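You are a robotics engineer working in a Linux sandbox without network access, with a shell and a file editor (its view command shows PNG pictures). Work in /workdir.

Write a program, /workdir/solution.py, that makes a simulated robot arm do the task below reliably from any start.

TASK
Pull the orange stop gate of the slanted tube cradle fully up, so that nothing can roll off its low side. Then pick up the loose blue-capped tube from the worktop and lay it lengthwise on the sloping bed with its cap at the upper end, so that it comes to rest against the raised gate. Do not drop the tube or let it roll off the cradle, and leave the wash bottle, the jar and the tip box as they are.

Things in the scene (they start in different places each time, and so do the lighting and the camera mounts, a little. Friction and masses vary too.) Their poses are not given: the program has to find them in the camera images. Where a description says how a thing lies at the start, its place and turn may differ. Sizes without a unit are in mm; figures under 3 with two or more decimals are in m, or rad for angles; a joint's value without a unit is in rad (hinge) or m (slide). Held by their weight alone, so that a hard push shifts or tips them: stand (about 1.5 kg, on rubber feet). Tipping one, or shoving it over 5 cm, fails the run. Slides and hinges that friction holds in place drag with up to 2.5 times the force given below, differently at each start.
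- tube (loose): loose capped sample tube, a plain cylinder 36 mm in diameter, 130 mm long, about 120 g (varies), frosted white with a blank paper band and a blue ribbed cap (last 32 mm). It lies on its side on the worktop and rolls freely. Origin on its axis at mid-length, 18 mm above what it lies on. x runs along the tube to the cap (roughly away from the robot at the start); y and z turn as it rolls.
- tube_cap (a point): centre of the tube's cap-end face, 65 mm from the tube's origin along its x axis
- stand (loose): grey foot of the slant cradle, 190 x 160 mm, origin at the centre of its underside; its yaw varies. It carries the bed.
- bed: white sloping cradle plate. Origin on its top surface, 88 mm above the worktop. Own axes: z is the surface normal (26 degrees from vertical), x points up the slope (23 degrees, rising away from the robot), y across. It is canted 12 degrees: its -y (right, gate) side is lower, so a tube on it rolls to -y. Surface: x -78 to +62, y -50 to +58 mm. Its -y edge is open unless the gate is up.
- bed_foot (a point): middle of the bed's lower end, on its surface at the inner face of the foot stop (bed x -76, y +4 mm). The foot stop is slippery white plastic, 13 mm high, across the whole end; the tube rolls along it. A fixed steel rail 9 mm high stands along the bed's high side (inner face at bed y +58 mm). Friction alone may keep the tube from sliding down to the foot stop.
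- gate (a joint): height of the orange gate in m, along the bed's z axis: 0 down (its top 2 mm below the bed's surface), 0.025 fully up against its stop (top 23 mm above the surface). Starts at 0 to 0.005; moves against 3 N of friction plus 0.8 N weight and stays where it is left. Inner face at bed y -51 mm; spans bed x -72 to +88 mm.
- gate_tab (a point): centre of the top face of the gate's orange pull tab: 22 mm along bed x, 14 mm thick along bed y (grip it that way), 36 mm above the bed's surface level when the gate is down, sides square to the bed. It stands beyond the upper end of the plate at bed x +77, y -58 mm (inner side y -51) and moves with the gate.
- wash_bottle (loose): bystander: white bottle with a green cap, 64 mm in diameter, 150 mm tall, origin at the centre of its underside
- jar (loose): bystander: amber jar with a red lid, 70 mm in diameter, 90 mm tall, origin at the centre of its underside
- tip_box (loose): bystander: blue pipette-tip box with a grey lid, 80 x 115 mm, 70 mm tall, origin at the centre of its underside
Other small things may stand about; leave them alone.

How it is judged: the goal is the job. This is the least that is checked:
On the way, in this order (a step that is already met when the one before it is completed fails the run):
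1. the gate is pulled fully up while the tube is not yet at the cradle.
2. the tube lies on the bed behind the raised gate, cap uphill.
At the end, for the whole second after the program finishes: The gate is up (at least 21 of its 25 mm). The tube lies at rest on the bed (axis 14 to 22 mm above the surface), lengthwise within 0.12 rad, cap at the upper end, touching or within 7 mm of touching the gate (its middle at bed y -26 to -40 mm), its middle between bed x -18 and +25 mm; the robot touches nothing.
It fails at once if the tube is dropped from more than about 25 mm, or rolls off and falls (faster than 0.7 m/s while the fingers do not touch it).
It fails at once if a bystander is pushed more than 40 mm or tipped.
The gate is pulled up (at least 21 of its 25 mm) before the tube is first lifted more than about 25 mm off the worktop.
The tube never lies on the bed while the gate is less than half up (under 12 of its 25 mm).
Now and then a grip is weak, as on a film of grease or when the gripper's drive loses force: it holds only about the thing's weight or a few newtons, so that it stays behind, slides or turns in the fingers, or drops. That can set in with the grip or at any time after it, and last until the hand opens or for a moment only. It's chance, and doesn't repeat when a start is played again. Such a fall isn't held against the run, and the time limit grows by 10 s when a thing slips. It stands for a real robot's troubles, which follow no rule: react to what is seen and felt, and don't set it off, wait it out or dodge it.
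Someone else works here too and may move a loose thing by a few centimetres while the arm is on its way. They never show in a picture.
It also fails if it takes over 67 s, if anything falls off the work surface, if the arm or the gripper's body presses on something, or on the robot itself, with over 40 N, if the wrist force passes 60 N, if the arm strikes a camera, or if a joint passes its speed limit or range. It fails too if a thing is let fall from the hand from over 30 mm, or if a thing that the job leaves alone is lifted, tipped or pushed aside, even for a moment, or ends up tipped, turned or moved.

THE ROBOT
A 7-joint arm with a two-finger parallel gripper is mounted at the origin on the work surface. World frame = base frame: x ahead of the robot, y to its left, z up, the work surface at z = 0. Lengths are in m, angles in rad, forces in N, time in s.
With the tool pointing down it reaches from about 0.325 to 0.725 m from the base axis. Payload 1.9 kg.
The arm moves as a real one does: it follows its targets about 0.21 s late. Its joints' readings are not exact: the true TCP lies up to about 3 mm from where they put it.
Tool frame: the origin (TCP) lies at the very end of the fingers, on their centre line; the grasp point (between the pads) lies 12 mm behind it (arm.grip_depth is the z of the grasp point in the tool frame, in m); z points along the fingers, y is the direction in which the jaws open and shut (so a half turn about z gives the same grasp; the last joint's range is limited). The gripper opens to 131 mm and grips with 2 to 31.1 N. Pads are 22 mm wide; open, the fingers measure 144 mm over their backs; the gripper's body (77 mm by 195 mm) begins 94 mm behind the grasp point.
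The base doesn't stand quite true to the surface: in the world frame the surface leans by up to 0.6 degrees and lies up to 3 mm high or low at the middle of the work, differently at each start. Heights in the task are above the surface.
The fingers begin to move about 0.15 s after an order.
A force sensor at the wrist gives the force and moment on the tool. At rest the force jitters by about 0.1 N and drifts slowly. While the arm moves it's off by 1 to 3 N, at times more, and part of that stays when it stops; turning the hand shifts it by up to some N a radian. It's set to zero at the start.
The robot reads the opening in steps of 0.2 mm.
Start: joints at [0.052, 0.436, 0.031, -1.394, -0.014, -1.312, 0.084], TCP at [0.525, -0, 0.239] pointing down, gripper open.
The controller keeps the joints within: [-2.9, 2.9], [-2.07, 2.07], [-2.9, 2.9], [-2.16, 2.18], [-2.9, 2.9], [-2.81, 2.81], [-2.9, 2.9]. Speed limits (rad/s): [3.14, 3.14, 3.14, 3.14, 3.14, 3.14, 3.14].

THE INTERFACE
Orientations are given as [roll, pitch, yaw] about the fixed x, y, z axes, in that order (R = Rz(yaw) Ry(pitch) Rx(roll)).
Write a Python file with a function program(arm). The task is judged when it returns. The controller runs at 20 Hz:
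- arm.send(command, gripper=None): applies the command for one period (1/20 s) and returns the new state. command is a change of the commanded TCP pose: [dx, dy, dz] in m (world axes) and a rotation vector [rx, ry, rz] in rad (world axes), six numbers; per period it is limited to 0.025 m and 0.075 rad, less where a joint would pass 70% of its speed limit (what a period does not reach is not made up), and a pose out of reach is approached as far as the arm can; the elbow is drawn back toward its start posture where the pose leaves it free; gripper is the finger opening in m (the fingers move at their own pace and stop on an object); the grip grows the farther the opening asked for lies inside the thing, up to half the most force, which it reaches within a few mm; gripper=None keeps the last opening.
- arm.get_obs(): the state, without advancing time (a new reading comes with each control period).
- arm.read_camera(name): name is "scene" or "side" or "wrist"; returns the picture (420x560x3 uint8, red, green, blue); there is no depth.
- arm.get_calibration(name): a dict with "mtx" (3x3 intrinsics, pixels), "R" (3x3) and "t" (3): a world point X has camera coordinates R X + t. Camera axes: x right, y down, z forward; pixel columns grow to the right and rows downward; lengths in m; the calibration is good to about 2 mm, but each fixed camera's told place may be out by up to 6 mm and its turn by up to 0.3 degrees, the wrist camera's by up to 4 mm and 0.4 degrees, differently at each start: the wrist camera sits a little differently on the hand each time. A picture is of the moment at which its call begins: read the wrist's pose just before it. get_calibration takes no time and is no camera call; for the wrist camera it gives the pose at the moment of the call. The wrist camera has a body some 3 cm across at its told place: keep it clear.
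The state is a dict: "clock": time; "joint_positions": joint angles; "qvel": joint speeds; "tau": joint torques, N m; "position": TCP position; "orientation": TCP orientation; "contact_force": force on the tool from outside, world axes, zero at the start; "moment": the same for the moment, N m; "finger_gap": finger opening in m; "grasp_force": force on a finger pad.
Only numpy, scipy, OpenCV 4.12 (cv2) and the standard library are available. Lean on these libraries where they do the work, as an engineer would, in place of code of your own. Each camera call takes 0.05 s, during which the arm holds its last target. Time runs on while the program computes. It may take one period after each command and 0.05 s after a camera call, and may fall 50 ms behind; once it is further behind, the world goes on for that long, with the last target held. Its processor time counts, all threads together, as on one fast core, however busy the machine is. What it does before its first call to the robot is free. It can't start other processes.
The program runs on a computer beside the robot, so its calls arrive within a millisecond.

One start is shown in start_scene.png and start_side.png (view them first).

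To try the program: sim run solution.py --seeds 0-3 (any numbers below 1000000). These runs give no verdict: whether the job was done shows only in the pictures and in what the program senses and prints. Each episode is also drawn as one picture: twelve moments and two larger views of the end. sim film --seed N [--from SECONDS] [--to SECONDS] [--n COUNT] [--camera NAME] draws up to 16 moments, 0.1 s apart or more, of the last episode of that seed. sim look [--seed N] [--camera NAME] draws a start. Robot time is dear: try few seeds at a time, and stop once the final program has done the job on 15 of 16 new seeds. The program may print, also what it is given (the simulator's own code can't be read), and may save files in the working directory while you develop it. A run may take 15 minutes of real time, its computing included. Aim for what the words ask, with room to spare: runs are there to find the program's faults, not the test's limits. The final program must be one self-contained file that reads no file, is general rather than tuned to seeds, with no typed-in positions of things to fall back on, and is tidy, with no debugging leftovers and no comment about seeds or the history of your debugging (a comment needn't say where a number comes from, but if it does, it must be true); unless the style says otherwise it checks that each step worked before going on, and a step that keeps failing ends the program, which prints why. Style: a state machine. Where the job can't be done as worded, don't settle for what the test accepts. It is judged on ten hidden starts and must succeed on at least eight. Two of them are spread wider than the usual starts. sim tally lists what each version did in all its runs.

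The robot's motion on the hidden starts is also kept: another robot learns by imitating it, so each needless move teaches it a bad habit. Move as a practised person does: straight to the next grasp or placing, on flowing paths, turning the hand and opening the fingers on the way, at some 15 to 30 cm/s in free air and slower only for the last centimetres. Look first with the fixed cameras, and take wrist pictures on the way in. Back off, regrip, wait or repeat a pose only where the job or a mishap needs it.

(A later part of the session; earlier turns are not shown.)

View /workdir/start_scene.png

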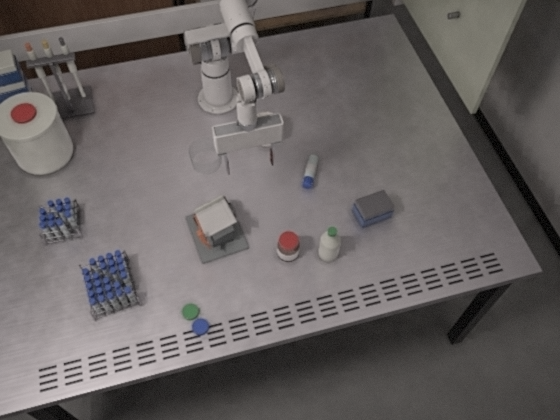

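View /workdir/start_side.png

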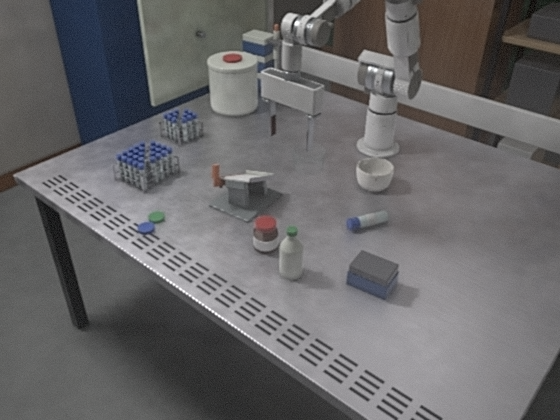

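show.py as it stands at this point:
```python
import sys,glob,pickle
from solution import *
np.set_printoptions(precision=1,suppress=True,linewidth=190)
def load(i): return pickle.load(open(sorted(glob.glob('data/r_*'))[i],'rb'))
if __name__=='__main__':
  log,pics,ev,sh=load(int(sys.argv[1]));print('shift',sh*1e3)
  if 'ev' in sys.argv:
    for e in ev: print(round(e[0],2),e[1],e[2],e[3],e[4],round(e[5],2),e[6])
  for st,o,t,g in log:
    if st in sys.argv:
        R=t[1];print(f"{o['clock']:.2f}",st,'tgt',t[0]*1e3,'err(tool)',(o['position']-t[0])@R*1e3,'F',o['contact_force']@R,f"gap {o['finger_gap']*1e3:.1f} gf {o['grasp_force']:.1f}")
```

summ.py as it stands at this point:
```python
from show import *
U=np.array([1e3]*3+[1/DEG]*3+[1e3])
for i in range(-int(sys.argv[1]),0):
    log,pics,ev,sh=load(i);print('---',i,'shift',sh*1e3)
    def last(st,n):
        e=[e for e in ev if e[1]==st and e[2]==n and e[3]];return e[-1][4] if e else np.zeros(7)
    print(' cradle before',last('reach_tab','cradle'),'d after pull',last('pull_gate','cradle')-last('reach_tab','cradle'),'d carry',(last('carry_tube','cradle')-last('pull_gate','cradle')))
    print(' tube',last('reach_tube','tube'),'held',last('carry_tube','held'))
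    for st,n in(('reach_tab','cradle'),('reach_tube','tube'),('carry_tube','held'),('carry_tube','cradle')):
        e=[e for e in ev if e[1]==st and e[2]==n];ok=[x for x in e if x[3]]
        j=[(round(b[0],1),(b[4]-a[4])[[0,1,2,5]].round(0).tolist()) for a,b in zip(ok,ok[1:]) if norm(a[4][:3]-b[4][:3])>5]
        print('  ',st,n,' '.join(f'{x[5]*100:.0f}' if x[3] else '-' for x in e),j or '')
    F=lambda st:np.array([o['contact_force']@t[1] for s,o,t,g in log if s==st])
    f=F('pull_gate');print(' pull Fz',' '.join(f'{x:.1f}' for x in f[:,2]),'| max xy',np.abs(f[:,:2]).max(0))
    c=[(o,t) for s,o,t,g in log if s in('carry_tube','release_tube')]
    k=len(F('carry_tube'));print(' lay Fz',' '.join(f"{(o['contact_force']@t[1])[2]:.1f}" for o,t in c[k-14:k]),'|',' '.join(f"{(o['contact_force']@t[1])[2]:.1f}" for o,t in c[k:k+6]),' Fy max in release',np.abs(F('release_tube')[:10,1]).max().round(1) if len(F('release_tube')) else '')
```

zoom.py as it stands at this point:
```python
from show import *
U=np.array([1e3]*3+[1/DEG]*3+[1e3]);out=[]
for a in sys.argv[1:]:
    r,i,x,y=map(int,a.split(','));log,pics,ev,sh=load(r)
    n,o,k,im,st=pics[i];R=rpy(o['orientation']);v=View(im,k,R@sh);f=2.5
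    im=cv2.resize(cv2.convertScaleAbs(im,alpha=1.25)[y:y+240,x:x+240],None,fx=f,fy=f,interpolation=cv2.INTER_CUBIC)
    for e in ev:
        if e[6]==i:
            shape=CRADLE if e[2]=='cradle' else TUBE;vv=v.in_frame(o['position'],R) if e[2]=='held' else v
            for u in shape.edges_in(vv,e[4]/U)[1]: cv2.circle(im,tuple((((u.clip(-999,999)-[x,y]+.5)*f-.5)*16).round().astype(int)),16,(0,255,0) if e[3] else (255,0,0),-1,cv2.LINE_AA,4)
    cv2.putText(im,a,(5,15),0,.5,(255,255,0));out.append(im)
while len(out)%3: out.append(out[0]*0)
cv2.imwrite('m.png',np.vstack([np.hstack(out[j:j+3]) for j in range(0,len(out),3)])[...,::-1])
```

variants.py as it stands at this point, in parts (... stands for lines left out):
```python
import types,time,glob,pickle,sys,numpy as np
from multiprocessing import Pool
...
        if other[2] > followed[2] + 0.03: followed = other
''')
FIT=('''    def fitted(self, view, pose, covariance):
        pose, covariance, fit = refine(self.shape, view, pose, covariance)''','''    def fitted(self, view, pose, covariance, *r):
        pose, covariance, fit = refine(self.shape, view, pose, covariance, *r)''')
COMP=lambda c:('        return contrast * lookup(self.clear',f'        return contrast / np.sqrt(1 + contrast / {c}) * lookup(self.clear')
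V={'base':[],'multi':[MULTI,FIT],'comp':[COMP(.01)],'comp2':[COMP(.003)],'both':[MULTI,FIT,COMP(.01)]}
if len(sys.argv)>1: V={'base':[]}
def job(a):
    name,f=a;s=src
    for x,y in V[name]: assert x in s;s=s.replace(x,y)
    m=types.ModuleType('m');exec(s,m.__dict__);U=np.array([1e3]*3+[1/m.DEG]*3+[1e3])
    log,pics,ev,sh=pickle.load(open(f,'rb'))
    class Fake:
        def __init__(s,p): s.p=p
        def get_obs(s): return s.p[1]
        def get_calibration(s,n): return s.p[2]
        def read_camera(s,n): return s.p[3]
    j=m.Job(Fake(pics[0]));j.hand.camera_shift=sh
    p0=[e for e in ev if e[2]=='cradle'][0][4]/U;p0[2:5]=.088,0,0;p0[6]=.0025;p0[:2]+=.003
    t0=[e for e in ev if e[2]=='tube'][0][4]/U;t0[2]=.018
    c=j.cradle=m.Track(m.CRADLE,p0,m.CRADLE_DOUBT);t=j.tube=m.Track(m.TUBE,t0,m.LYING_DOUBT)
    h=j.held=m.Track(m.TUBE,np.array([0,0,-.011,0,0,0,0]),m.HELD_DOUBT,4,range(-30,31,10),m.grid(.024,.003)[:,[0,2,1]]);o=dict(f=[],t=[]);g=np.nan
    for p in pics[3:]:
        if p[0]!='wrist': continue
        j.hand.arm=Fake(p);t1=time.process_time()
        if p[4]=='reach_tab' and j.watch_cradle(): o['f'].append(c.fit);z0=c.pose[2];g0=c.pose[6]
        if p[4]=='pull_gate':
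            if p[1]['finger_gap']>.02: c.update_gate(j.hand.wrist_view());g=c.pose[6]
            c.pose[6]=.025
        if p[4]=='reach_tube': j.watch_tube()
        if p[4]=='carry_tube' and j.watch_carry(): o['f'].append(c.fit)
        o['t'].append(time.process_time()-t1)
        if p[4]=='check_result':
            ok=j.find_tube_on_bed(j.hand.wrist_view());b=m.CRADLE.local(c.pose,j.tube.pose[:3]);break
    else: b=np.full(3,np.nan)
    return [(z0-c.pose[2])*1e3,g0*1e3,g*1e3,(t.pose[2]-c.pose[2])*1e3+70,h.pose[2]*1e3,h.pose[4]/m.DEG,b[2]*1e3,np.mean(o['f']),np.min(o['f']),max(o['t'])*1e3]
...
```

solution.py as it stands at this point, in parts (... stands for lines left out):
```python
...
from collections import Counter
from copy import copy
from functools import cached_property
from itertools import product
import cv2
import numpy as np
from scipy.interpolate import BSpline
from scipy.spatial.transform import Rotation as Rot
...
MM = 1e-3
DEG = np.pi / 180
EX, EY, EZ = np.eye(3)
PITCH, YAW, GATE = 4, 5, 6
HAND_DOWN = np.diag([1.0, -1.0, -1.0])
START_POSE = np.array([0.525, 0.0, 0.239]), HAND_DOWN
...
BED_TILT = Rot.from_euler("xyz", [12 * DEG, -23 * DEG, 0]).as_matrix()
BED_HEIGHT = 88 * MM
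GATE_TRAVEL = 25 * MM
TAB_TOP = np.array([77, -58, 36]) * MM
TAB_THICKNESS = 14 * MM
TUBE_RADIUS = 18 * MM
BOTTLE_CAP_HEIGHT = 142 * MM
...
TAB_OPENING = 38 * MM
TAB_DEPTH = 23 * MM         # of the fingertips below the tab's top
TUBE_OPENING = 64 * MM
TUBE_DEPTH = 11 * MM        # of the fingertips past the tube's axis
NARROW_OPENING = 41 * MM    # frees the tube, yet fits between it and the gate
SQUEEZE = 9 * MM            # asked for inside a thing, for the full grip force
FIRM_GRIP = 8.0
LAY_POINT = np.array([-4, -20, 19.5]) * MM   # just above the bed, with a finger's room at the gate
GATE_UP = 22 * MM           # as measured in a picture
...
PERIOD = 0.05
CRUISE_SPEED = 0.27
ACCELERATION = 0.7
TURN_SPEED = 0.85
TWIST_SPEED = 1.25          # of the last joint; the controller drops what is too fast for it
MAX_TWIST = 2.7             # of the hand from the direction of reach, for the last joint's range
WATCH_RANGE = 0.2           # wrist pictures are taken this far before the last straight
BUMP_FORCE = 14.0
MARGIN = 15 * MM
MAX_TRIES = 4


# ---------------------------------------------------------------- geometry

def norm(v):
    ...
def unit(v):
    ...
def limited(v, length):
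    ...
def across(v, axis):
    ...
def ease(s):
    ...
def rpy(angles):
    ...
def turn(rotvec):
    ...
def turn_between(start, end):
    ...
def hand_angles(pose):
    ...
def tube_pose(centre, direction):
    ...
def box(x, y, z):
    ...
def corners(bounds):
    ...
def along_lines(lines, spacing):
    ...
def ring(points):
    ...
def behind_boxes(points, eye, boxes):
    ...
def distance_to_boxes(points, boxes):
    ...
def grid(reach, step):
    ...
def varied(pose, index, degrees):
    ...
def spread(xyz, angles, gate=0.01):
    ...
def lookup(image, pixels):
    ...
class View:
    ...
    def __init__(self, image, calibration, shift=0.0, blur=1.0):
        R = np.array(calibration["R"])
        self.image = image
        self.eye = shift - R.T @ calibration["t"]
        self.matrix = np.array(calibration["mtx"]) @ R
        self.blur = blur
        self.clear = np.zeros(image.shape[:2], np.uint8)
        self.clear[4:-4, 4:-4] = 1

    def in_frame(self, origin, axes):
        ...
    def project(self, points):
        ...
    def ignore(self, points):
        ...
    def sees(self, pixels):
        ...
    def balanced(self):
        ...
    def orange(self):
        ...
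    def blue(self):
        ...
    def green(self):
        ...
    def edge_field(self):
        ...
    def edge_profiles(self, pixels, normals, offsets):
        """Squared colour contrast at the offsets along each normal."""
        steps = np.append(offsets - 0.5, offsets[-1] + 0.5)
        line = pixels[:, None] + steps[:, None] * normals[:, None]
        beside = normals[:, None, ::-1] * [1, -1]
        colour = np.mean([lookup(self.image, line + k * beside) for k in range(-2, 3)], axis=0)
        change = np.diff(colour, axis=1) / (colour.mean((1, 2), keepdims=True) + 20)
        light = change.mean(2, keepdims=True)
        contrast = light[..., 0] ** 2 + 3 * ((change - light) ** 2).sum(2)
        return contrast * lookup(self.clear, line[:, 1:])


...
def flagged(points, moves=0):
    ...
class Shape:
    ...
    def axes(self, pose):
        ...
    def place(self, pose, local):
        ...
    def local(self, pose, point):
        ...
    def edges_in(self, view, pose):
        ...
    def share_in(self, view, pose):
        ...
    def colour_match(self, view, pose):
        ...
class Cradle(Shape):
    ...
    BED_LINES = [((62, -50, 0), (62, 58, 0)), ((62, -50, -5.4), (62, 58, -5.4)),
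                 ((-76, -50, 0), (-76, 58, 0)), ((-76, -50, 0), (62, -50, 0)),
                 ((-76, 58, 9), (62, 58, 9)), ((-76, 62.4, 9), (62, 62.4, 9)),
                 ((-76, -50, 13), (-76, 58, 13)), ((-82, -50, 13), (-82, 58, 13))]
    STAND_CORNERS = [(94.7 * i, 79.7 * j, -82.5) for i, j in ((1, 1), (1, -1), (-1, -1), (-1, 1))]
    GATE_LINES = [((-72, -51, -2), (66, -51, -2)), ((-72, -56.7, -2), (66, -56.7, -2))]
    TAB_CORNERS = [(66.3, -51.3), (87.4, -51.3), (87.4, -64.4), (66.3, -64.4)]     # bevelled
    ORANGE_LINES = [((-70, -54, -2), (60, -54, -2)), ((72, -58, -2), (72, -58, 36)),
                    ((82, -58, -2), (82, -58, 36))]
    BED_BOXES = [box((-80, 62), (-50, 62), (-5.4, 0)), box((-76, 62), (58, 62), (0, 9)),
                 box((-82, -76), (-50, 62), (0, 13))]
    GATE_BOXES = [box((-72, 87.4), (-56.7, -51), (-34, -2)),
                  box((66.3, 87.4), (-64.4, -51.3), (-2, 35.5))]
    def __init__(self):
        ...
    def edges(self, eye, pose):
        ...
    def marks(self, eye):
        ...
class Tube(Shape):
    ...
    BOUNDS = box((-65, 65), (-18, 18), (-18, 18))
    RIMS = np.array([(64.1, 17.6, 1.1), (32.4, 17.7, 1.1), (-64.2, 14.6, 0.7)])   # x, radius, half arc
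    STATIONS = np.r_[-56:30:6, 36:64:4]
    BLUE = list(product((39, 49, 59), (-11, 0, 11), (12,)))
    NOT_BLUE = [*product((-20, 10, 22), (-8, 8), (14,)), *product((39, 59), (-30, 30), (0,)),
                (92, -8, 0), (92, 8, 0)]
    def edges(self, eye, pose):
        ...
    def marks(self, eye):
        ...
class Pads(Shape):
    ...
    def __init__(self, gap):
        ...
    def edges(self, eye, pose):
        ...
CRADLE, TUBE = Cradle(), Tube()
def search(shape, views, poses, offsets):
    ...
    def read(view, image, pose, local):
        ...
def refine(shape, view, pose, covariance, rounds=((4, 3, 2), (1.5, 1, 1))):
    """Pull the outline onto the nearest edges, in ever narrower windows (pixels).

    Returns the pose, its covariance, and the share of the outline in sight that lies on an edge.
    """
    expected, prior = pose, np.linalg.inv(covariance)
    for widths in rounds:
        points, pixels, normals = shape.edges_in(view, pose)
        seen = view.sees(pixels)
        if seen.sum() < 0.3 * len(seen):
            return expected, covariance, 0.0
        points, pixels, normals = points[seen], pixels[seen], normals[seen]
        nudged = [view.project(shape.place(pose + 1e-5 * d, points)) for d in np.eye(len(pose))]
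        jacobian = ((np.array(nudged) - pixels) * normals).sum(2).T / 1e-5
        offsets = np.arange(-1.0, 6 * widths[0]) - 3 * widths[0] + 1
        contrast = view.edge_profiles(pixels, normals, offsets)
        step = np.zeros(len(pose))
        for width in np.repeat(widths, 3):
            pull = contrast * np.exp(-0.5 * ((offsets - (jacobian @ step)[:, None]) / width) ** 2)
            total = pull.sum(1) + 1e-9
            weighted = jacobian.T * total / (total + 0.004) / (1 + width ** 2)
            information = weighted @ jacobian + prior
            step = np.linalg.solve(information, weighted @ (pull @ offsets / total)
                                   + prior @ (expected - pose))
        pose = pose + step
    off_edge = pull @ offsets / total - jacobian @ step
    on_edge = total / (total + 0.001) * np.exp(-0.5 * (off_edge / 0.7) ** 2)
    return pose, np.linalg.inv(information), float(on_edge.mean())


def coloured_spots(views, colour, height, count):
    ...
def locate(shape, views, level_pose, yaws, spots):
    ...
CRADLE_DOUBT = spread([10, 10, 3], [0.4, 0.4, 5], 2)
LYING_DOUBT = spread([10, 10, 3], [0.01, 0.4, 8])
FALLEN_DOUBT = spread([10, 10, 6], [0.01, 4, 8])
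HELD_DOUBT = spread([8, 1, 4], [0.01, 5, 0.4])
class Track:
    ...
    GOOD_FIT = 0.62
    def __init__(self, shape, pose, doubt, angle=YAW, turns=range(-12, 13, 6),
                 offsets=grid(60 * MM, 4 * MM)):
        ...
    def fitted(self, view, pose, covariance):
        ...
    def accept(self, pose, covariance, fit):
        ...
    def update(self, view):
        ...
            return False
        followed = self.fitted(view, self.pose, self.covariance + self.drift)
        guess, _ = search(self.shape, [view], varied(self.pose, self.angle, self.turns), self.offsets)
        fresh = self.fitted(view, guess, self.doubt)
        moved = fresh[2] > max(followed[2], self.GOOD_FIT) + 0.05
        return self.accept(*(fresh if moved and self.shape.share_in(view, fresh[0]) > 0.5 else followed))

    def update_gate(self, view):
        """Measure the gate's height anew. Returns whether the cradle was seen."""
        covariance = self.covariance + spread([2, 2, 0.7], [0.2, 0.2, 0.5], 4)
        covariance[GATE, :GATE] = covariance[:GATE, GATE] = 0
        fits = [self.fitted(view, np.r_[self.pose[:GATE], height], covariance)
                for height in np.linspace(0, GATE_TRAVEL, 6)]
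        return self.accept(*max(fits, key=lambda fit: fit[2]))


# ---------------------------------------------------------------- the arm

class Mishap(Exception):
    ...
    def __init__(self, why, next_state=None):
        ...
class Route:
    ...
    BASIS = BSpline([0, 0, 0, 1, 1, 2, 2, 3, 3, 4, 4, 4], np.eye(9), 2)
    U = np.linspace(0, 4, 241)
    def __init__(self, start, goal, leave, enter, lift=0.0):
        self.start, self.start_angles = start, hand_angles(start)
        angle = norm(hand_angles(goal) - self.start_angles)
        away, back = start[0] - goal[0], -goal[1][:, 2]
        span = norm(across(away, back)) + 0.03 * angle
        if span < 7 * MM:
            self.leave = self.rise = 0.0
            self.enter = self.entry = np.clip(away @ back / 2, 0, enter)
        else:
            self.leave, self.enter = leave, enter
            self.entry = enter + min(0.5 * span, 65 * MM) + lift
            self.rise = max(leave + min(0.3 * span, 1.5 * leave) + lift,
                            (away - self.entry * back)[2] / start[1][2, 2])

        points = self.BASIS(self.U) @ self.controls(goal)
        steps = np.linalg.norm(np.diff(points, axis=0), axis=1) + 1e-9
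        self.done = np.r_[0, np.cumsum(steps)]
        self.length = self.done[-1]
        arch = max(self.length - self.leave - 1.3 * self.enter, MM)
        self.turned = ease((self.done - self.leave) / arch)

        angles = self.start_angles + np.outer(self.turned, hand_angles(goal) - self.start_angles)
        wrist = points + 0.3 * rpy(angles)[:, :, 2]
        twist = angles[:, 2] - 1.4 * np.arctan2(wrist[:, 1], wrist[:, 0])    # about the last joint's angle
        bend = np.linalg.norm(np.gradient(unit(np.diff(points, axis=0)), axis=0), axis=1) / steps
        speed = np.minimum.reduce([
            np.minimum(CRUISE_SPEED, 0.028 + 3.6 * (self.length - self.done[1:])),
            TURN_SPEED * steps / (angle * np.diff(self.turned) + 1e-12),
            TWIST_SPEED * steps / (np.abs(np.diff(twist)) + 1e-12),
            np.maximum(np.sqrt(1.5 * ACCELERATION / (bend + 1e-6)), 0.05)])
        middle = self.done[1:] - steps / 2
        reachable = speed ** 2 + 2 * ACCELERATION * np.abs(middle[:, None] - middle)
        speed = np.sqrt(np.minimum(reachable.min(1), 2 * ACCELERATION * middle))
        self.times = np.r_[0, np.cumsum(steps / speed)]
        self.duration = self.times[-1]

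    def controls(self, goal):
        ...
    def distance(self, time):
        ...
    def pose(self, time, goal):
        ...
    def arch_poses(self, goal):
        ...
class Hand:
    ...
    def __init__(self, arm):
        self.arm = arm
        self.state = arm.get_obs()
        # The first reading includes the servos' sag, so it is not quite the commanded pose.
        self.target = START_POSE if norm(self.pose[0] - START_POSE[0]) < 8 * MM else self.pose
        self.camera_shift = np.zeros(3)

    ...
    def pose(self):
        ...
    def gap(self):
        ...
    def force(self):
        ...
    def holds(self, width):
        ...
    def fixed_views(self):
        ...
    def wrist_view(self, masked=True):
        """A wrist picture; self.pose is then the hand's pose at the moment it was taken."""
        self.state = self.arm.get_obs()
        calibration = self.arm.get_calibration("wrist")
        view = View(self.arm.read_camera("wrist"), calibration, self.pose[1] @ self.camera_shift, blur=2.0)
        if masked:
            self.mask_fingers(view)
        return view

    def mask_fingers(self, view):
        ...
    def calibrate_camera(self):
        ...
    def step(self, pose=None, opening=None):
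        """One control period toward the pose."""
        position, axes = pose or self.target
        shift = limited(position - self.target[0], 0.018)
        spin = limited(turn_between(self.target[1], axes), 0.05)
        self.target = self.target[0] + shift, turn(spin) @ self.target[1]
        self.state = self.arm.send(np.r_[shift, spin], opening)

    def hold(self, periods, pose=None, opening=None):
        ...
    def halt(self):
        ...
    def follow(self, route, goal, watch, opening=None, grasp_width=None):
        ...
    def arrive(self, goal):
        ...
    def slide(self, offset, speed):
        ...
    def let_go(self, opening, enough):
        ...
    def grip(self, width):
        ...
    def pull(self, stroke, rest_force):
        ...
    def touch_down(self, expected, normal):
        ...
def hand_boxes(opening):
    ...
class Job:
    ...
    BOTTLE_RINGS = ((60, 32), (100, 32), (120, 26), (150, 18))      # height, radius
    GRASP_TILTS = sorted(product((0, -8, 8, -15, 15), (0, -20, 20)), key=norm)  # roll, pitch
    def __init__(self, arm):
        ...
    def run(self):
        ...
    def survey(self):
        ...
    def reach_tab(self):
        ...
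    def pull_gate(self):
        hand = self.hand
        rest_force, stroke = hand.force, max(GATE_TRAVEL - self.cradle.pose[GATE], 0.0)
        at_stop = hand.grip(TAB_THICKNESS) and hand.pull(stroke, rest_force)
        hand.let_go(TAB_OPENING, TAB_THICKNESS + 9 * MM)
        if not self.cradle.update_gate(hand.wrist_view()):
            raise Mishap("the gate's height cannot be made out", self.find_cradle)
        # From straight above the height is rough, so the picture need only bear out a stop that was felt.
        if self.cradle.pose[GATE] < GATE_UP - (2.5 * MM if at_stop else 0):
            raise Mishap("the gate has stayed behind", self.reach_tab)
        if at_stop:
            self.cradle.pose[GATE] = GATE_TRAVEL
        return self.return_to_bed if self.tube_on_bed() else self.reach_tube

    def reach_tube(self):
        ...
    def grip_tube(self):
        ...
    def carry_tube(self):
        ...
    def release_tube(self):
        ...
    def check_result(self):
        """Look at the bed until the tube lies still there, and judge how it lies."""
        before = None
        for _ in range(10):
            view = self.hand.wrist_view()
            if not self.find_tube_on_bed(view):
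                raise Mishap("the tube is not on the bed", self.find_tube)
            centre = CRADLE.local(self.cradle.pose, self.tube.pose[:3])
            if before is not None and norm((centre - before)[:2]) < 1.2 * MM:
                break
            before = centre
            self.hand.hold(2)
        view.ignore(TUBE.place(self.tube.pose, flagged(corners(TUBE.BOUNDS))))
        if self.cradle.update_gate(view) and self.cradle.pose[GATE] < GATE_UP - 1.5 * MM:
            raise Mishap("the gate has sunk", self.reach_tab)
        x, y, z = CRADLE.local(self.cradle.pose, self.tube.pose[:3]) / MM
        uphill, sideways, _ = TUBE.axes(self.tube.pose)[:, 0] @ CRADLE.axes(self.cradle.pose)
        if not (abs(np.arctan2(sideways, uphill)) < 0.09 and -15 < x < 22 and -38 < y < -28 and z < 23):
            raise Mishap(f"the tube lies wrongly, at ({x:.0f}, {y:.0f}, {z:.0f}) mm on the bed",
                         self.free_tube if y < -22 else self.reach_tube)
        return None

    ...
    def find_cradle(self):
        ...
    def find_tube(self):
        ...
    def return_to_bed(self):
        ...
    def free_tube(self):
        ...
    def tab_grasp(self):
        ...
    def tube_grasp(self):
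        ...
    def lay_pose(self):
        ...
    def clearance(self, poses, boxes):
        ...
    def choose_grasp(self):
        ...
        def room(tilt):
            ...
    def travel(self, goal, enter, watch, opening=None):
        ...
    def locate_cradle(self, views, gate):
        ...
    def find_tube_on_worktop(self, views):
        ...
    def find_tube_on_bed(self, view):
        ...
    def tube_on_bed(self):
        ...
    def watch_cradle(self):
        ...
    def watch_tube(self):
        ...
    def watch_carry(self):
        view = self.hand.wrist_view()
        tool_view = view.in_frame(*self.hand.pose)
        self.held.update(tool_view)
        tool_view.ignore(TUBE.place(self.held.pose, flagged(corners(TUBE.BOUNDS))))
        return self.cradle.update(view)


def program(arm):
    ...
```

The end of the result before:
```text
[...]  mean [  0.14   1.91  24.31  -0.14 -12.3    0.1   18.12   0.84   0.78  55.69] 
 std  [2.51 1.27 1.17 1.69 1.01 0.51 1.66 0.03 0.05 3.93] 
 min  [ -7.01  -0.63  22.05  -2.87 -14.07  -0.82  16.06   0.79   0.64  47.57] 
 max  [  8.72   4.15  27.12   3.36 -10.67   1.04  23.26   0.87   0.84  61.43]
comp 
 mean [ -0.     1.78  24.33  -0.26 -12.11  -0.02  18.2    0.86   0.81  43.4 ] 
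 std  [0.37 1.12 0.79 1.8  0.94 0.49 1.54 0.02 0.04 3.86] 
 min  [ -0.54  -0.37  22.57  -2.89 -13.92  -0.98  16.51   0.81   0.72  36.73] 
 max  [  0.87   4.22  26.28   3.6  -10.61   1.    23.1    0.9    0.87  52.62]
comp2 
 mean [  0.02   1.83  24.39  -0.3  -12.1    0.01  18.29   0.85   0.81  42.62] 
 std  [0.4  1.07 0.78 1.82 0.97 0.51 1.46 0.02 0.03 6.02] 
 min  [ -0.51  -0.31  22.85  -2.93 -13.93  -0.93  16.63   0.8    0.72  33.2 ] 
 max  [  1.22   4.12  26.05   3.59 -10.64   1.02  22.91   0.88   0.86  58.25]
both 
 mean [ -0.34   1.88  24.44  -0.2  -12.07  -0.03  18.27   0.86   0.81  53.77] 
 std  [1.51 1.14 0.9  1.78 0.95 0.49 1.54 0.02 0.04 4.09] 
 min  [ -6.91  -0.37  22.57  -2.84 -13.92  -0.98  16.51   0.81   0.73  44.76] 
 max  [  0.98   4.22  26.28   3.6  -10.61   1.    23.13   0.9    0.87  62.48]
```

```bash
cd /workdir; python3 - <<'E'
s=open('solution.py').read()
def rep(a,b,n=1):
    global s
    assert s.count(a)==n,(a,s.count(a))
    s=s.replace(a,b)
rep("        return contrast * lookup(self.clear","        return contrast / np.sqrt(1 + contrast / 0.006) * lookup(self.clear")
rep('"""Squared colour contrast at the offsets along each normal."""','"""Colour contrast at the offsets along each normal, compressed so that faint edges count."""')
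rep('''        if not (abs(np.arctan2(sideways, uphill)) < 0.09 and -15 < x < 22 and -38 < y < -28 and z < 23):''','''        lengthwise = abs(np.arctan2(sideways, uphill)) < 0.09
        flat = z < (21.5 if x < -12 else 26)        # too low on the bed, it may ride on the foot stop
        if not (lengthwise and flat and -15 < x < 22 and -38 < y < -28):''')
open('solution.py','w').write(s)
E
sed -i 's/g=.0137;/g=.0146;/' faults.py
i=44; for k in gate far bed foot turn; do sim run f_$k.py --seeds $i & i=$((i+1)); sleep 1; done; wait
```

```text
seed 46: ran (13.97 s, 0.17 s of it while the program computed)
  peaks (forces smoothed over 0.04 s; joint_speed as a share of its limit): {'wrist_N': 10.45, 'joint_speed': 0.37}
  printed:
    == bed
    gate True 24.0 0.88; FAULT bed 10.52 [ 0.549 -0.259  0.123]
    carry_tube: the tube slipped out of the fingers; trying again.
    gate True 25.3 0.86; Done: the tube rests against the raised gate, cap uphill.
    tube on bed [-10.2 -33.4  19.2] angle 0.005 fit 0.93 tilt [0. 0.]
    survey@0.0 reach_tab@0.3 pull_gate@2.8 reach_tube@4.6 grip_tube@7.7 carry_tube@8.1 find_tube@11.1 return_to_bed@11.4 check_result@12.4 end 12.6
    data/r_1799223112950.pk
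seed 48: ran (12.71 s, 0.11 s of it while the program computed)
  peaks (forces smoothed over 0.04 s; joint_speed as a share of its limit): {'wrist_N': 10.89, 'joint_speed': 0.39}; upsets: ['tube was moved 16 mm at 0.8 s']
  printed:
    == turn
    gate True 24.8 0.86; FAULT turn 7.66 [0.661 0.118 0.064]
    gate True 25.4 0.86; Done: the tube rests against the raised gate, cap uphill.
    tube on bed [-11.2 -33.2  18. ] angle 0.012 fit 0.92 tilt [0. 0.]
    survey@0.0 reach_tab@0.3 pull_gate@2.2 reach_tube@4.1 grip_tube@6.7 carry_tube@7.1 release_tube@10.1 check_result@11.2 end 11.4
    data/r_1799223114546.pk
seed 46 drawn, picture: /workdir/pics/film_37_46.png
1 run
seed 48 drawn, picture: /workdir/pics/film_39_48.png
1 run
seed 45: ran (17.95 s, 1.35 s of it while the program computed)
  peaks (forces smoothed over 0.04 s; joint_speed as a share of its limit): {'wrist_N': 10.74, 'joint_speed': 0.42}
  printed:
    == far
    gate True 24.3 0.91; FAULT far 10.83 [ 0.497 -0.169  0.177]
    carry_tube: the tube slipped out of the fingers; trying again.
    find_tube: the tube is not to be seen; trying again.
    find_tube: the tube is not to be seen; trying again.
    find_tube: the tube is not to be seen; trying again.
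    Giving up after 4 tries at find_tube: the tube is not to be seen.
    tube on bed [-283.4   57.4   29.3] angle 1.865 fit 0.0 tilt [0. 0.]
    survey@0.0 reach_tab@0.4 pull_gate@2.9 reach_tube@4.9 grip_tube@8.3 carry_tube@8.7 find_tube@11.4 find_tube@14.7 find_tube@15.4 find_tube@16.0 end 16.6
    data/r_1799223119342.pk
seed 45 drawn, picture: /workdir/pics/film_36_45.png
1 run
seed 44: ran (16.01 s, 0.21 s of it while the program computed)
  peaks (forces smoothed over 0.04 s; joint_speed as a share of its limit): {'wrist_N': 6.79, 'joint_speed': 0.42}
  printed:
    == gate
    gate True 1.1 0.85; pull_gate: the gate has stayed behind; trying again.
    gate True 23.1 0.85; gate True 25.3 0.9; Done: the tube rests against the raised gate, cap uphill.
    tube on bed [-10.4 -33.2  18.7] angle 0.014 fit 0.93 tilt [0. 0.]
    survey@0.0 reach_tab@0.4 pull_gate@2.4 reach_tab@4.8 pull_gate@5.5 reach_tube@7.3 grip_tube@10.0 carry_tube@10.4 release_tube@13.4 check_result@14.5 end 14.7
    data/r_1799223122597.pk
seed 44 drawn, picture: /workdir/pics/film_35_44.png
1 run
seed 47: ran (21.36 s, 0.46 s of it while the program computed)
  peaks (forces smoothed over 0.04 s; joint_speed as a share of its limit): {'wrist_N': 10.79, 'joint_speed': 0.22}
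  printed:
    == foot
    gate True 25.1 0.87; check_result: the tube is not on the bed; trying again.
    gate True 26.0 0.89; Done: the tube rests against the raised gate, cap uphill.
    tube on bed [-10.6 -33.4  18. ] angle 0.011 fit 0.89 tilt [0. 0.]
    survey@0.0 reach_tab@0.4 pull_gate@2.7 reach_tube@5.0 grip_tube@8.3 carry_tube@8.7 release_tube@11.9 check_result@12.9 find_tube@13.0 reach_tube@13.6 grip_tube@15.9 carry_tube@16.3 release_tube@18.8 check_result@19.8 end 20.0
    data/r_1799223132104.pk
seed 47 drawn, picture: /workdir/pics/film_38_47.png
1 run
```

View /workdir/pics/film_36_45.png

```bash
cd /workdir; sim film --seed 47 --from 11.5 --to 19 --n 12 --camera side; python3 show.py -3 ev | tail -22; python3 summ.py 1; python3 show.py -1 ev | grep -v held | tail -26
```

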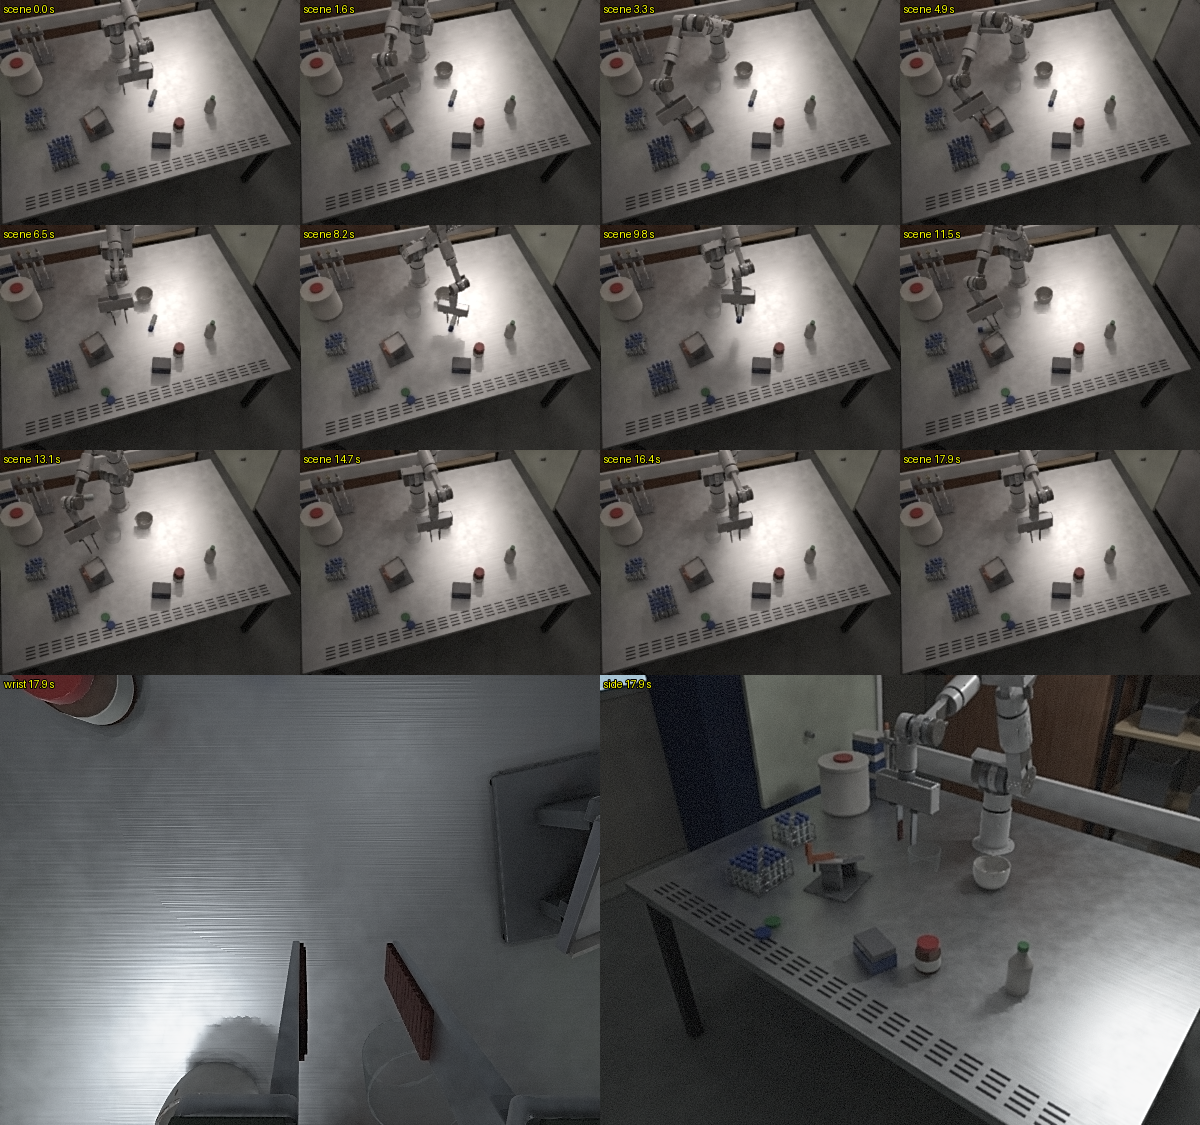

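```text
picture: /workdir/pics/part_0_47.png
7.38 reach_tube tube True [452.6 125.2  20.1  -0.    0.1 -31.5   0. ] 0.9 12
7.63 reach_tube tube True [452.6 125.4  20.   -0.    0.2 -31.2   0. ] 0.86 13
7.88 reach_tube tube True [452.8 125.4  20.3  -0.    0.4 -31.1   0. ] 0.86 14
8.13 reach_tube tube True [453.  125.4  20.5  -0.    0.6 -31.1   0. ] 0.83 15
10.53 carry_tube held True [  0.7   0.  -11.3  -0.    0.4   0.3   0. ] 0.79 16
10.53 carry_tube cradle False [ 549.2 -272.1   89.7   -0.3    0.3   12.3   25. ] 0.91 16
10.78 carry_tube held True [  0.6   0.  -11.   -0.    0.3   0.3   0. ] 0.81 17
10.78 carry_tube cradle False [ 549.2 -272.1   89.7   -0.3    0.3   12.3   25. ] 0.91 17
11.03 carry_tube held True [-4.5  1.4  1.2 -0.  -2.4  0.4  0. ] 0.76 18
11.03 carry_tube cradle True [ 548.6 -272.4   90.    -0.4    0.4   12.2   24.8] 0.91 18
11.73 find_tube tube False [453.  125.4  20.5  -0.    0.6 -31.1   0. ] 0.83 19
11.73 find_tube cradle True [ 548.5 -272.3   90.    -0.4    0.4   12.2   24.9] 0.9 19
11.83 find_tube tube False [ 267.1 -282.3   18.     0.     0.   264.     0. ] 0.0 21
12.27 find_tube tube False [ 267.1 -282.3   18.     0.     0.   264.     0. ] 0.0 22
12.27 find_tube cradle True [ 548.6 -272.3   90.    -0.4    0.3   12.2   25. ] 0.89 22
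14.74 find_tube tube False [ 267.1 -282.3   18.     0.     0.   264.     0. ] 0.0 25
14.74 find_tube cradle False [ 548.6 -272.3   90.    -0.4    0.3   12.2   25. ] 0.89 25
15.43 find_tube tube False [ 267.1 -282.3   18.     0.     0.   264.     0. ] 0.0 28
15.43 find_tube cradle False [ 548.6 -272.3   90.    -0.4    0.3   12.2   25. ] 0.89 28
16.03 find_tube tube False [ 267.1 -282.3   18.     0.     0.   264.     0. ] 0.0 31
16.03 find_tube cradle False [ 548.6 -272.3   90.    -0.4    0.3   12.2   25. ] 0.89 31
16.13 find_tube tube True [ 267.1 -282.3   18.     0.     0.   264.     0. ] 0.0 33
--- -1 shift [-2.9 -0.7 -1.6]
 cradle before [ 601.  -185.8   85.3   -0.7    0.3  -15.7    4.6] d after pull [-1.4 -2.7  0.6  0.  -0.1  0.1 20.5] d carry [-0.2  0.3 -0.8  0.   0.2  0.   1.2]
 tube [ 416.1 -217.7   14.6   -0.     1.8    5.8    0. ] held [  0.6   0.2 -13.8  -0.    1.    0.2   0. ]
   reach_tab cradle 74 76 77 74 85 88 [(2.2, [0.0, 2.0, -7.0, 0.0])]
   reach_tube tube 88 88 87 82 79 85 82 90 90 86 90 89 88 85 [(14.0, [-128.0, -410.0, 2.0, -9.0])]
   carry_tube held 86 86 89 87 88 88 85 85 88 90 90 89 
   carry_tube cradle - 78 79 80 85 82 75 82 82 81 83 84 
 pull Fz 0.3 0.5 0.2 -0.1 0.3 0.2 -1.1 -2.1 -2.9 -3.7 -3.2 -1.5 1.5 5.1 7.1 8.0 8.6 8.3 7.9 8.8 8.8 8.6 8.9 8.8 8.7 8.7 8.7 8.2 8.5 8.4 8.1 8.3 8.4 8.4 8.5 8.8 8.9 9.1 9.1 9.4 9.7 9.6 9.6 0.3 -1.7 | max xy [6.  2.4]
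 lay Fz 2.3 1.9 3.1 1.5 3.1 1.5 1.4 2.7 2.1 0.3 0.8 3.0 3.5 3.5 | 0.8 1.2 2.4 0.8 -0.1 2.5  Fy max in release 0.6
8.12 reach_tube tube True [543.5 191.4  14.1   0.    0.6  14.2   0. ] 0.82 16
10.28 carry_tube cradle False [ 599.5 -188.5   85.9   -0.7    0.2  -15.6   25.1] 0.87 17
10.53 carry_tube cradle True [ 598.8 -191.4   87.1   -0.8    0.3  -15.4   27. ] 0.78 18
10.78 carry_tube cradle True [ 598.1 -192.7   86.5   -0.8    0.3  -15.5   27.1] 0.79 19
11.03 carry_tube cradle True [ 598.3 -191.9   85.2   -0.9    0.3  -15.4   27. ] 0.8 20
11.28 carry_tube cradle True [ 598.9 -188.9   84.6   -0.8    0.3  -15.5   26.9] 0.85 21
11.53 carry_tube cradle True [ 598.9 -188.2   84.9   -0.8    0.3  -15.6   26.7] 0.82 22
13.03 find_tube tube False [543.5 191.4  14.1   0.    0.6  14.2   0. ] 0.82 24
13.03 find_tube cradle True [ 598.5 -188.8   85.6   -0.8    0.3  -15.6   26.6] 0.86 24
13.12 find_tube tube True [ 415.8 -218.4   16.7    0.     2.2    4.9    0. ] 0.92 26
13.56 find_tube tube True [ 415.9 -218.4   16.     0.     2.3    5.     0. ] 0.9 27
14.01 reach_tube tube True [ 415.3 -218.8   16.2    0.     2.5    5.     0. ] 0.9 28
14.26 reach_tube tube True [ 415.  -219.1   16.1    0.     2.6    5.2    0. ] 0.9 29
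14.51 reach_tube tube True [ 415.1 -218.9   15.2    0.     2.5    5.6    0. ] 0.86 30
14.76 reach_tube tube True [ 415.2 -218.8   14.7    0.     2.4    5.7    0. ] 0.9 31
15.01 reach_tube tube True [ 415.3 -218.4   13.8   -0.     2.2    5.8    0. ] 0.89 32
15.26 reach_tube tube True [ 415.8 -218.    13.7   -0.     2.     5.7    0. ] 0.88 33
15.51 reach_tube tube True [ 416.1 -217.7   14.6   -0.     1.8    5.8    0. ] 0.85 34
17.06 carry_tube cradle True [ 598.7 -188.2   86.1   -0.7    0.3  -15.6   26.6] 0.75 35
17.31 carry_tube cradle True [ 598.8 -188.1   86.3   -0.7    0.3  -15.5   26.6] 0.82 36
17.56 carry_tube cradle True [ 599.2 -188.5   86.1   -0.7    0.4  -15.2   26.6] 0.82 37
17.81 carry_tube cradle True [ 599.4 -188.8   85.5   -0.7    0.4  -15.2   26.5] 0.81 38
18.06 carry_tube cradle True [ 599.3 -188.5   85.    -0.7    0.4  -15.4   26.3] 0.83 39
18.31 carry_tube cradle True [ 599.3 -188.2   85.1   -0.7    0.4  -15.5   26.2] 0.84 40
19.96 check_result cradle True [ 598.5 -188.6   85.8   -0.6    0.4  -15.4   26. ] 0.89 42
19.96 check_result tube True [ 575.4 -220.    91.9   -0.   -22.   -15.3    0. ] 0.89 42
```

```bash
cd /workdir; python3 show.py -1 ev | head -9;  python3 zoom.py -1,3,320,0 -1,4,300,60 -1,5,200,100 -1,6,140,150 -1,7,130,180 -1,19,230,50
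```

View /workdir/m.png

View /workdir/pics/part_0_47.png

```text
shift [-2.9 -0.7 -1.6]
1.18 reach_tab cradle True [ 602.6 -185.9   94.1   -0.3    0.2  -16.6    3. ] 0.74 3
1.43 reach_tab cradle True [ 602.6 -187.2   94.1   -0.4    0.1  -16.6    3. ] 0.76 4
1.68 reach_tab cradle True [ 602.  -188.3   93.6   -0.5    0.1  -16.3    3. ] 0.77 5
1.93 reach_tab cradle True [ 601.9 -188.2   91.8   -0.5    0.1  -16.     3.2] 0.74 6
2.17 reach_tab cradle True [ 601.9 -186.    85.2   -0.8    0.3  -15.8    4.4] 0.85 7
2.42 reach_tab cradle True [ 601.  -185.8   85.3   -0.7    0.3  -15.7    4.6] 0.88 8
4.97 pull_gate cradle True [ 599.5 -188.5   85.9   -0.7    0.2  -15.6   25.1] 0.87 9
6.62 reach_tube tube True [541.8 192.1  14.1   0.   -0.1  13.6   0. ] 0.88 10
```

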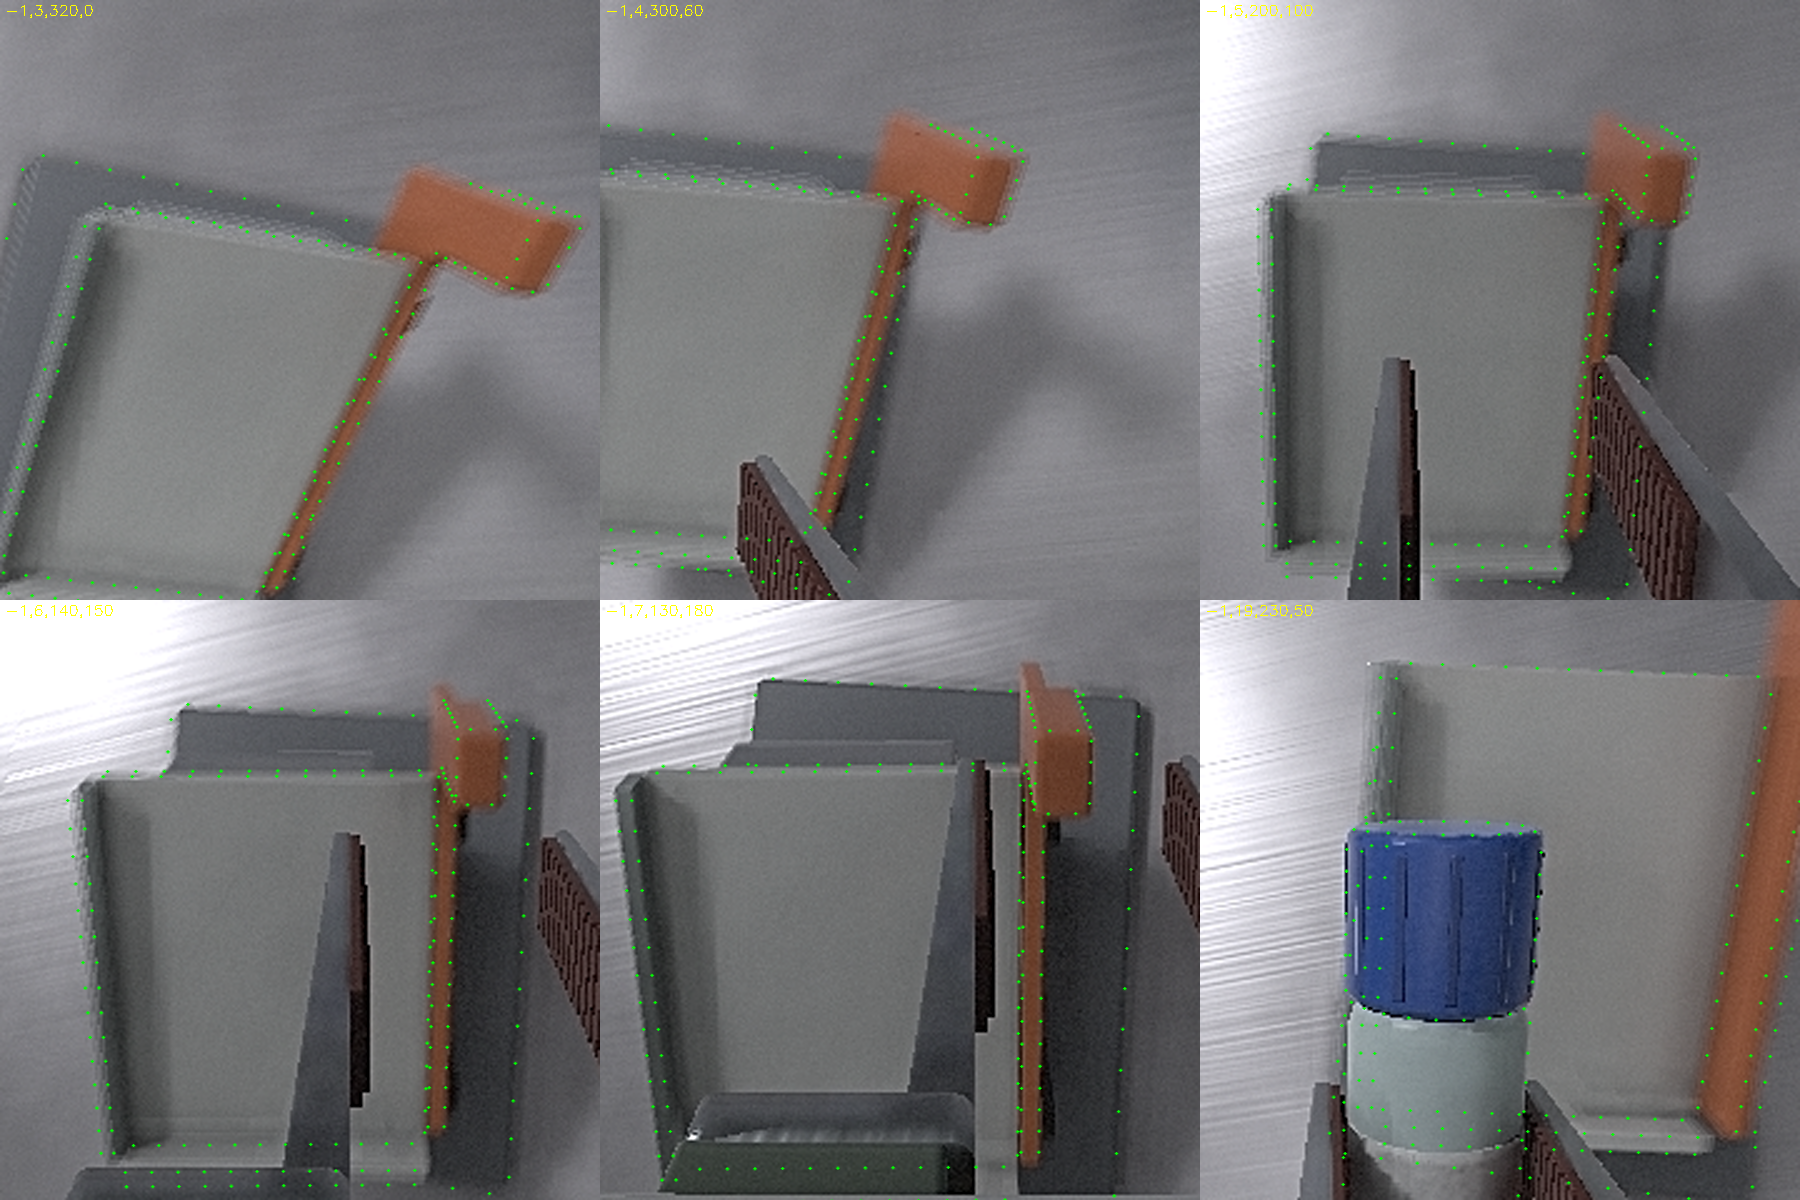

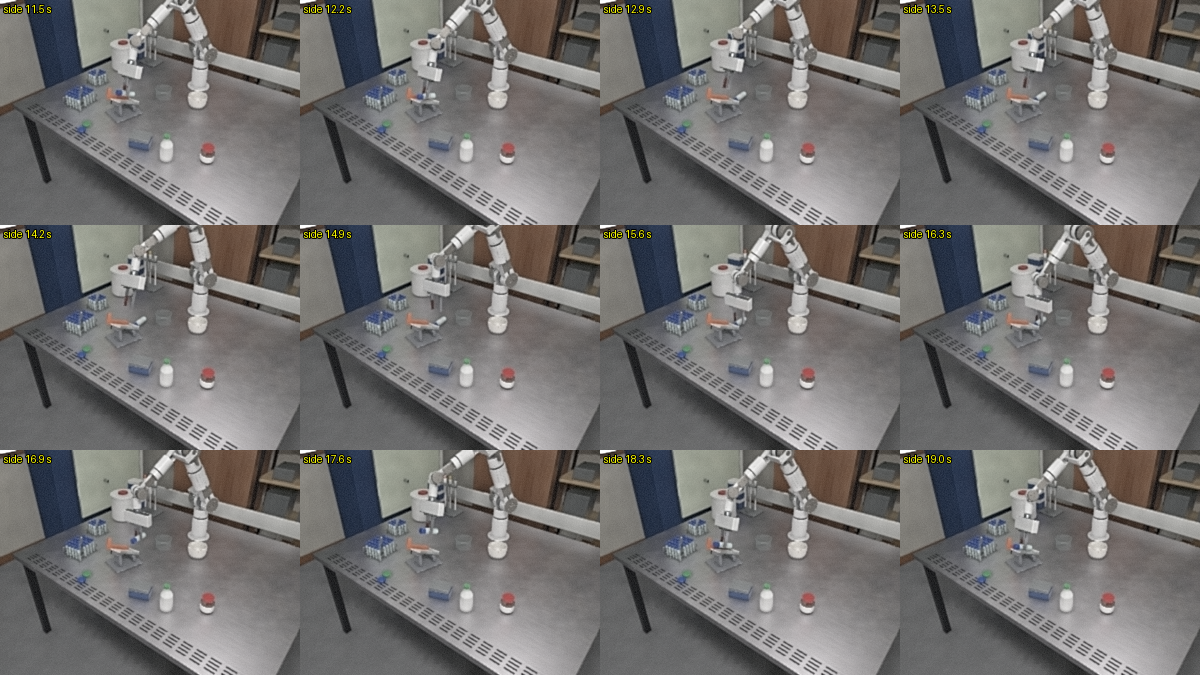

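```bash
cd /workdir; python3 - <<'E'
s=open('solution.py').read()
def rep(a,b,n=1):
    global s
    assert s.count(a)==n,(a,s.count(a))
    s=s.replace(a,b)
rep('''        self.blur = blur
''','''        self.blur = blur
        self.trust = 1.0
''')
rep("weighted = jacobian.T * total / (total + 0.004) / (1 + width ** 2)","weighted = jacobian.T * total / (total + 0.004) * view.trust / (1 + width ** 2)")
rep('''        if masked:
''','''        view.trust = 1 / (1 + (norm(self.velocity @ self.pose[1] * [1, 1, 0.4]) / SMEAR_SPEED) ** 2)
        if masked:
''')
rep('''        self.camera_shift = np.zeros(3)
''','''        self.velocity = np.zeros(3)
        self.camera_shift = np.zeros(3)
''')
rep('''        self.state = self.arm.send(np.r_[shift, spin], opening)
''','''        before, self.state = self.state, self.arm.send(np.r_[shift, spin], opening)
        elapsed = max(self.state["clock"] - before["clock"], PERIOD)
        self.velocity = np.subtract(self.state["position"], before["position"]) / elapsed
''')
rep("BUMP_FORCE = 14.0\n","SMEAR_SPEED = 0.04          # pictures taken faster than this are smeared, and trusted less\nBUMP_FORCE = 14.0\n")
rep('''        self.held.update(tool_view)
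''','''        tool_view.trust = 1.0
        self.held.update(tool_view)
''')
rep("            self.cradle.pose[GATE] = GATE_TRAVEL\n","            self.cradle.fix_gate(GATE_TRAVEL)\n")
rep('''    def update_gate(self, view):
        """Measure the gate's height anew. Returns whether the cradle was seen."""
        covariance = self.covariance + spread([2, 2, 0.7], [0.2, 0.2, 0.5], 4)
        covariance[GATE, :GATE] = covariance[:GATE, GATE] = 0
        fits = [self.fitted(view, np.r_[self.pose[:GATE], height], covariance)
                for height in np.linspace(0, GATE_TRAVEL, 6)]
''','''    def with_gate(self, height, doubt):
        """The pose and its covariance, with the gate put at a height."""
        covariance = np.pad(self.covariance[:GATE, :GATE], (0, 1))
        covariance[GATE, GATE] = doubt ** 2
        return np.r_[self.pose[:GATE], height], covariance

    def fix_gate(self, height):
        self.pose, self.covariance = self.with_gate(height, 0.3 * MM)

    def update_gate(self, view):
        """Measure the gate's height anew. Returns whether the cradle was seen."""
        nudged = spread([2, 2, 0.7], [0.2, 0.2, 0.5])
        guesses = [self.with_gate(height, 4 * MM) for height in np.linspace(0, GATE_TRAVEL, 6)]
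        fits = [self.fitted(view, pose, covariance + nudged) for pose, covariance in guesses]
''')
rep("min(0.5 * span, 65 * MM)","min(0.5 * span, 55 * MM)")
open('solution.py','w').write(s)
v=open('variants.py').read()
v=v.replace("if len(sys.argv)>1","V={'base':[],'off':[('SMEAR_SPEED = 0.04','SMEAR_SPEED = 40')],'s25':[('SMEAR_SPEED = 0.04','SMEAR_SPEED = 0.025')],'s70':[('SMEAR_SPEED = 0.04','SMEAR_SPEED = 0.07')]}\nif len(sys.argv)>1")
v=v.replace("j.hand.arm=Fake(p);","k=np.searchsorted(T,p[1]['clock']+1e-6)-1;j.hand.velocity=(log[k][1]['position']-log[k-1][1]['position'])/(T[k]-T[k-1]);j.hand.arm=Fake(p);")
v=v.replace("    class Fake:","    T=np.array([l[1]['clock'] for l in log]);Z=[];miss=0\n    class Fake:")
v=v.replace("z0=c.pose[2];","Z.append(c.pose[2]);z0=c.pose[2];").replace("c.pose[6]=.025","c.fix_gate(.025) if not g<.015 else 0;g=np.nan if g<.015 else g")
v=v.replace("if p[4]=='reach_tube': j.watch_tube()","if p[4]=='reach_tube' and not j.watch_tube(): miss+=1\n        if p[4]=='find_tube': b=np.full(3,np.nan);break")
v=v.replace("max(o['t'])*1e3]","np.abs(np.array(Z)-c.pose[2]).max()*1e3,len(o['f']),miss]").replace("minfit ms","minfit maxzerr nseen tubemiss")
open('variants.py','w').write(v)
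E
OPENBLAS_NUM_THREADS=1 python3 variants.py
```

```text
dz g0 g tubedz heldz heldpitch bedz fit minfit maxzerr nseen tubemiss
base 
 mean [ -0.01   2.2   24.54  -0.06 -11.6   -0.08  13.64   0.84   0.78   1.2   10.31   1.31] 
 std  [ 0.36  1.    0.89  1.68  2.74  0.62 20.74  0.02  0.05  0.82  2.01  1.83] 
 min  [ -0.57  -0.26  22.74  -2.7  -13.93  -2.39 -76.53   0.78   0.67   0.21   6.     0.  ] 
 max  [ 0.54  4.03 25.93  3.97  1.28  0.72 23.04  0.88  0.85  3.35 15.    6.  ]
off 
 mean [ -0.03   1.99  24.39  -0.42 -11.6   -0.08  13.69   0.86   0.81   1.32  10.38   1.31] 
 std  [ 0.33  1.2   0.67  1.77  2.74  0.62 20.28  0.02  0.04  1.67  2.11  1.83] 
 min  [ -0.57  -0.35  22.89  -3.14 -13.93  -2.39 -74.5    0.8    0.68   0.17   6.     0.  ] 
 max  [ 0.73  4.6  26.17  3.52  1.28  0.72 23.02  0.89  0.87  8.42 16.    6.  ]
s25 
 mean [  0.01   2.27  24.55   0.08 -11.6   -0.08  13.72   0.84   0.77   1.27  10.27   1.31] 
 std  [ 0.37  0.86  1.05  1.63  2.74  0.62 20.61  0.02  0.05  0.85  2.03  1.83] 
 min  [ -0.59   0.64  21.97  -2.53 -13.93  -2.39 -76.02   0.78   0.66   0.2    6.     0.  ] 
 max  [ 0.63  3.89 26.18  4.06  1.28  0.72 20.81  0.88  0.84  3.64 15.    6.  ]
s70 
 mean [ -0.02   2.16  24.55  -0.19 -11.6   -0.08  13.68   0.85   0.8    1.06  10.31   1.31] 
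 std  [ 0.35  1.07  0.92  1.72  2.74  0.62 20.7   0.02  0.05  0.82  2.01  1.83] 
 min  [ -0.6   -0.36  22.52  -2.81 -13.93  -2.39 -76.35   0.79   0.68   0.19   6.     0.  ] 
 max  [ 0.57  4.11 26.22  3.83  1.28  0.72 23.02  0.89  0.86  3.89 15.    6.  ]
```

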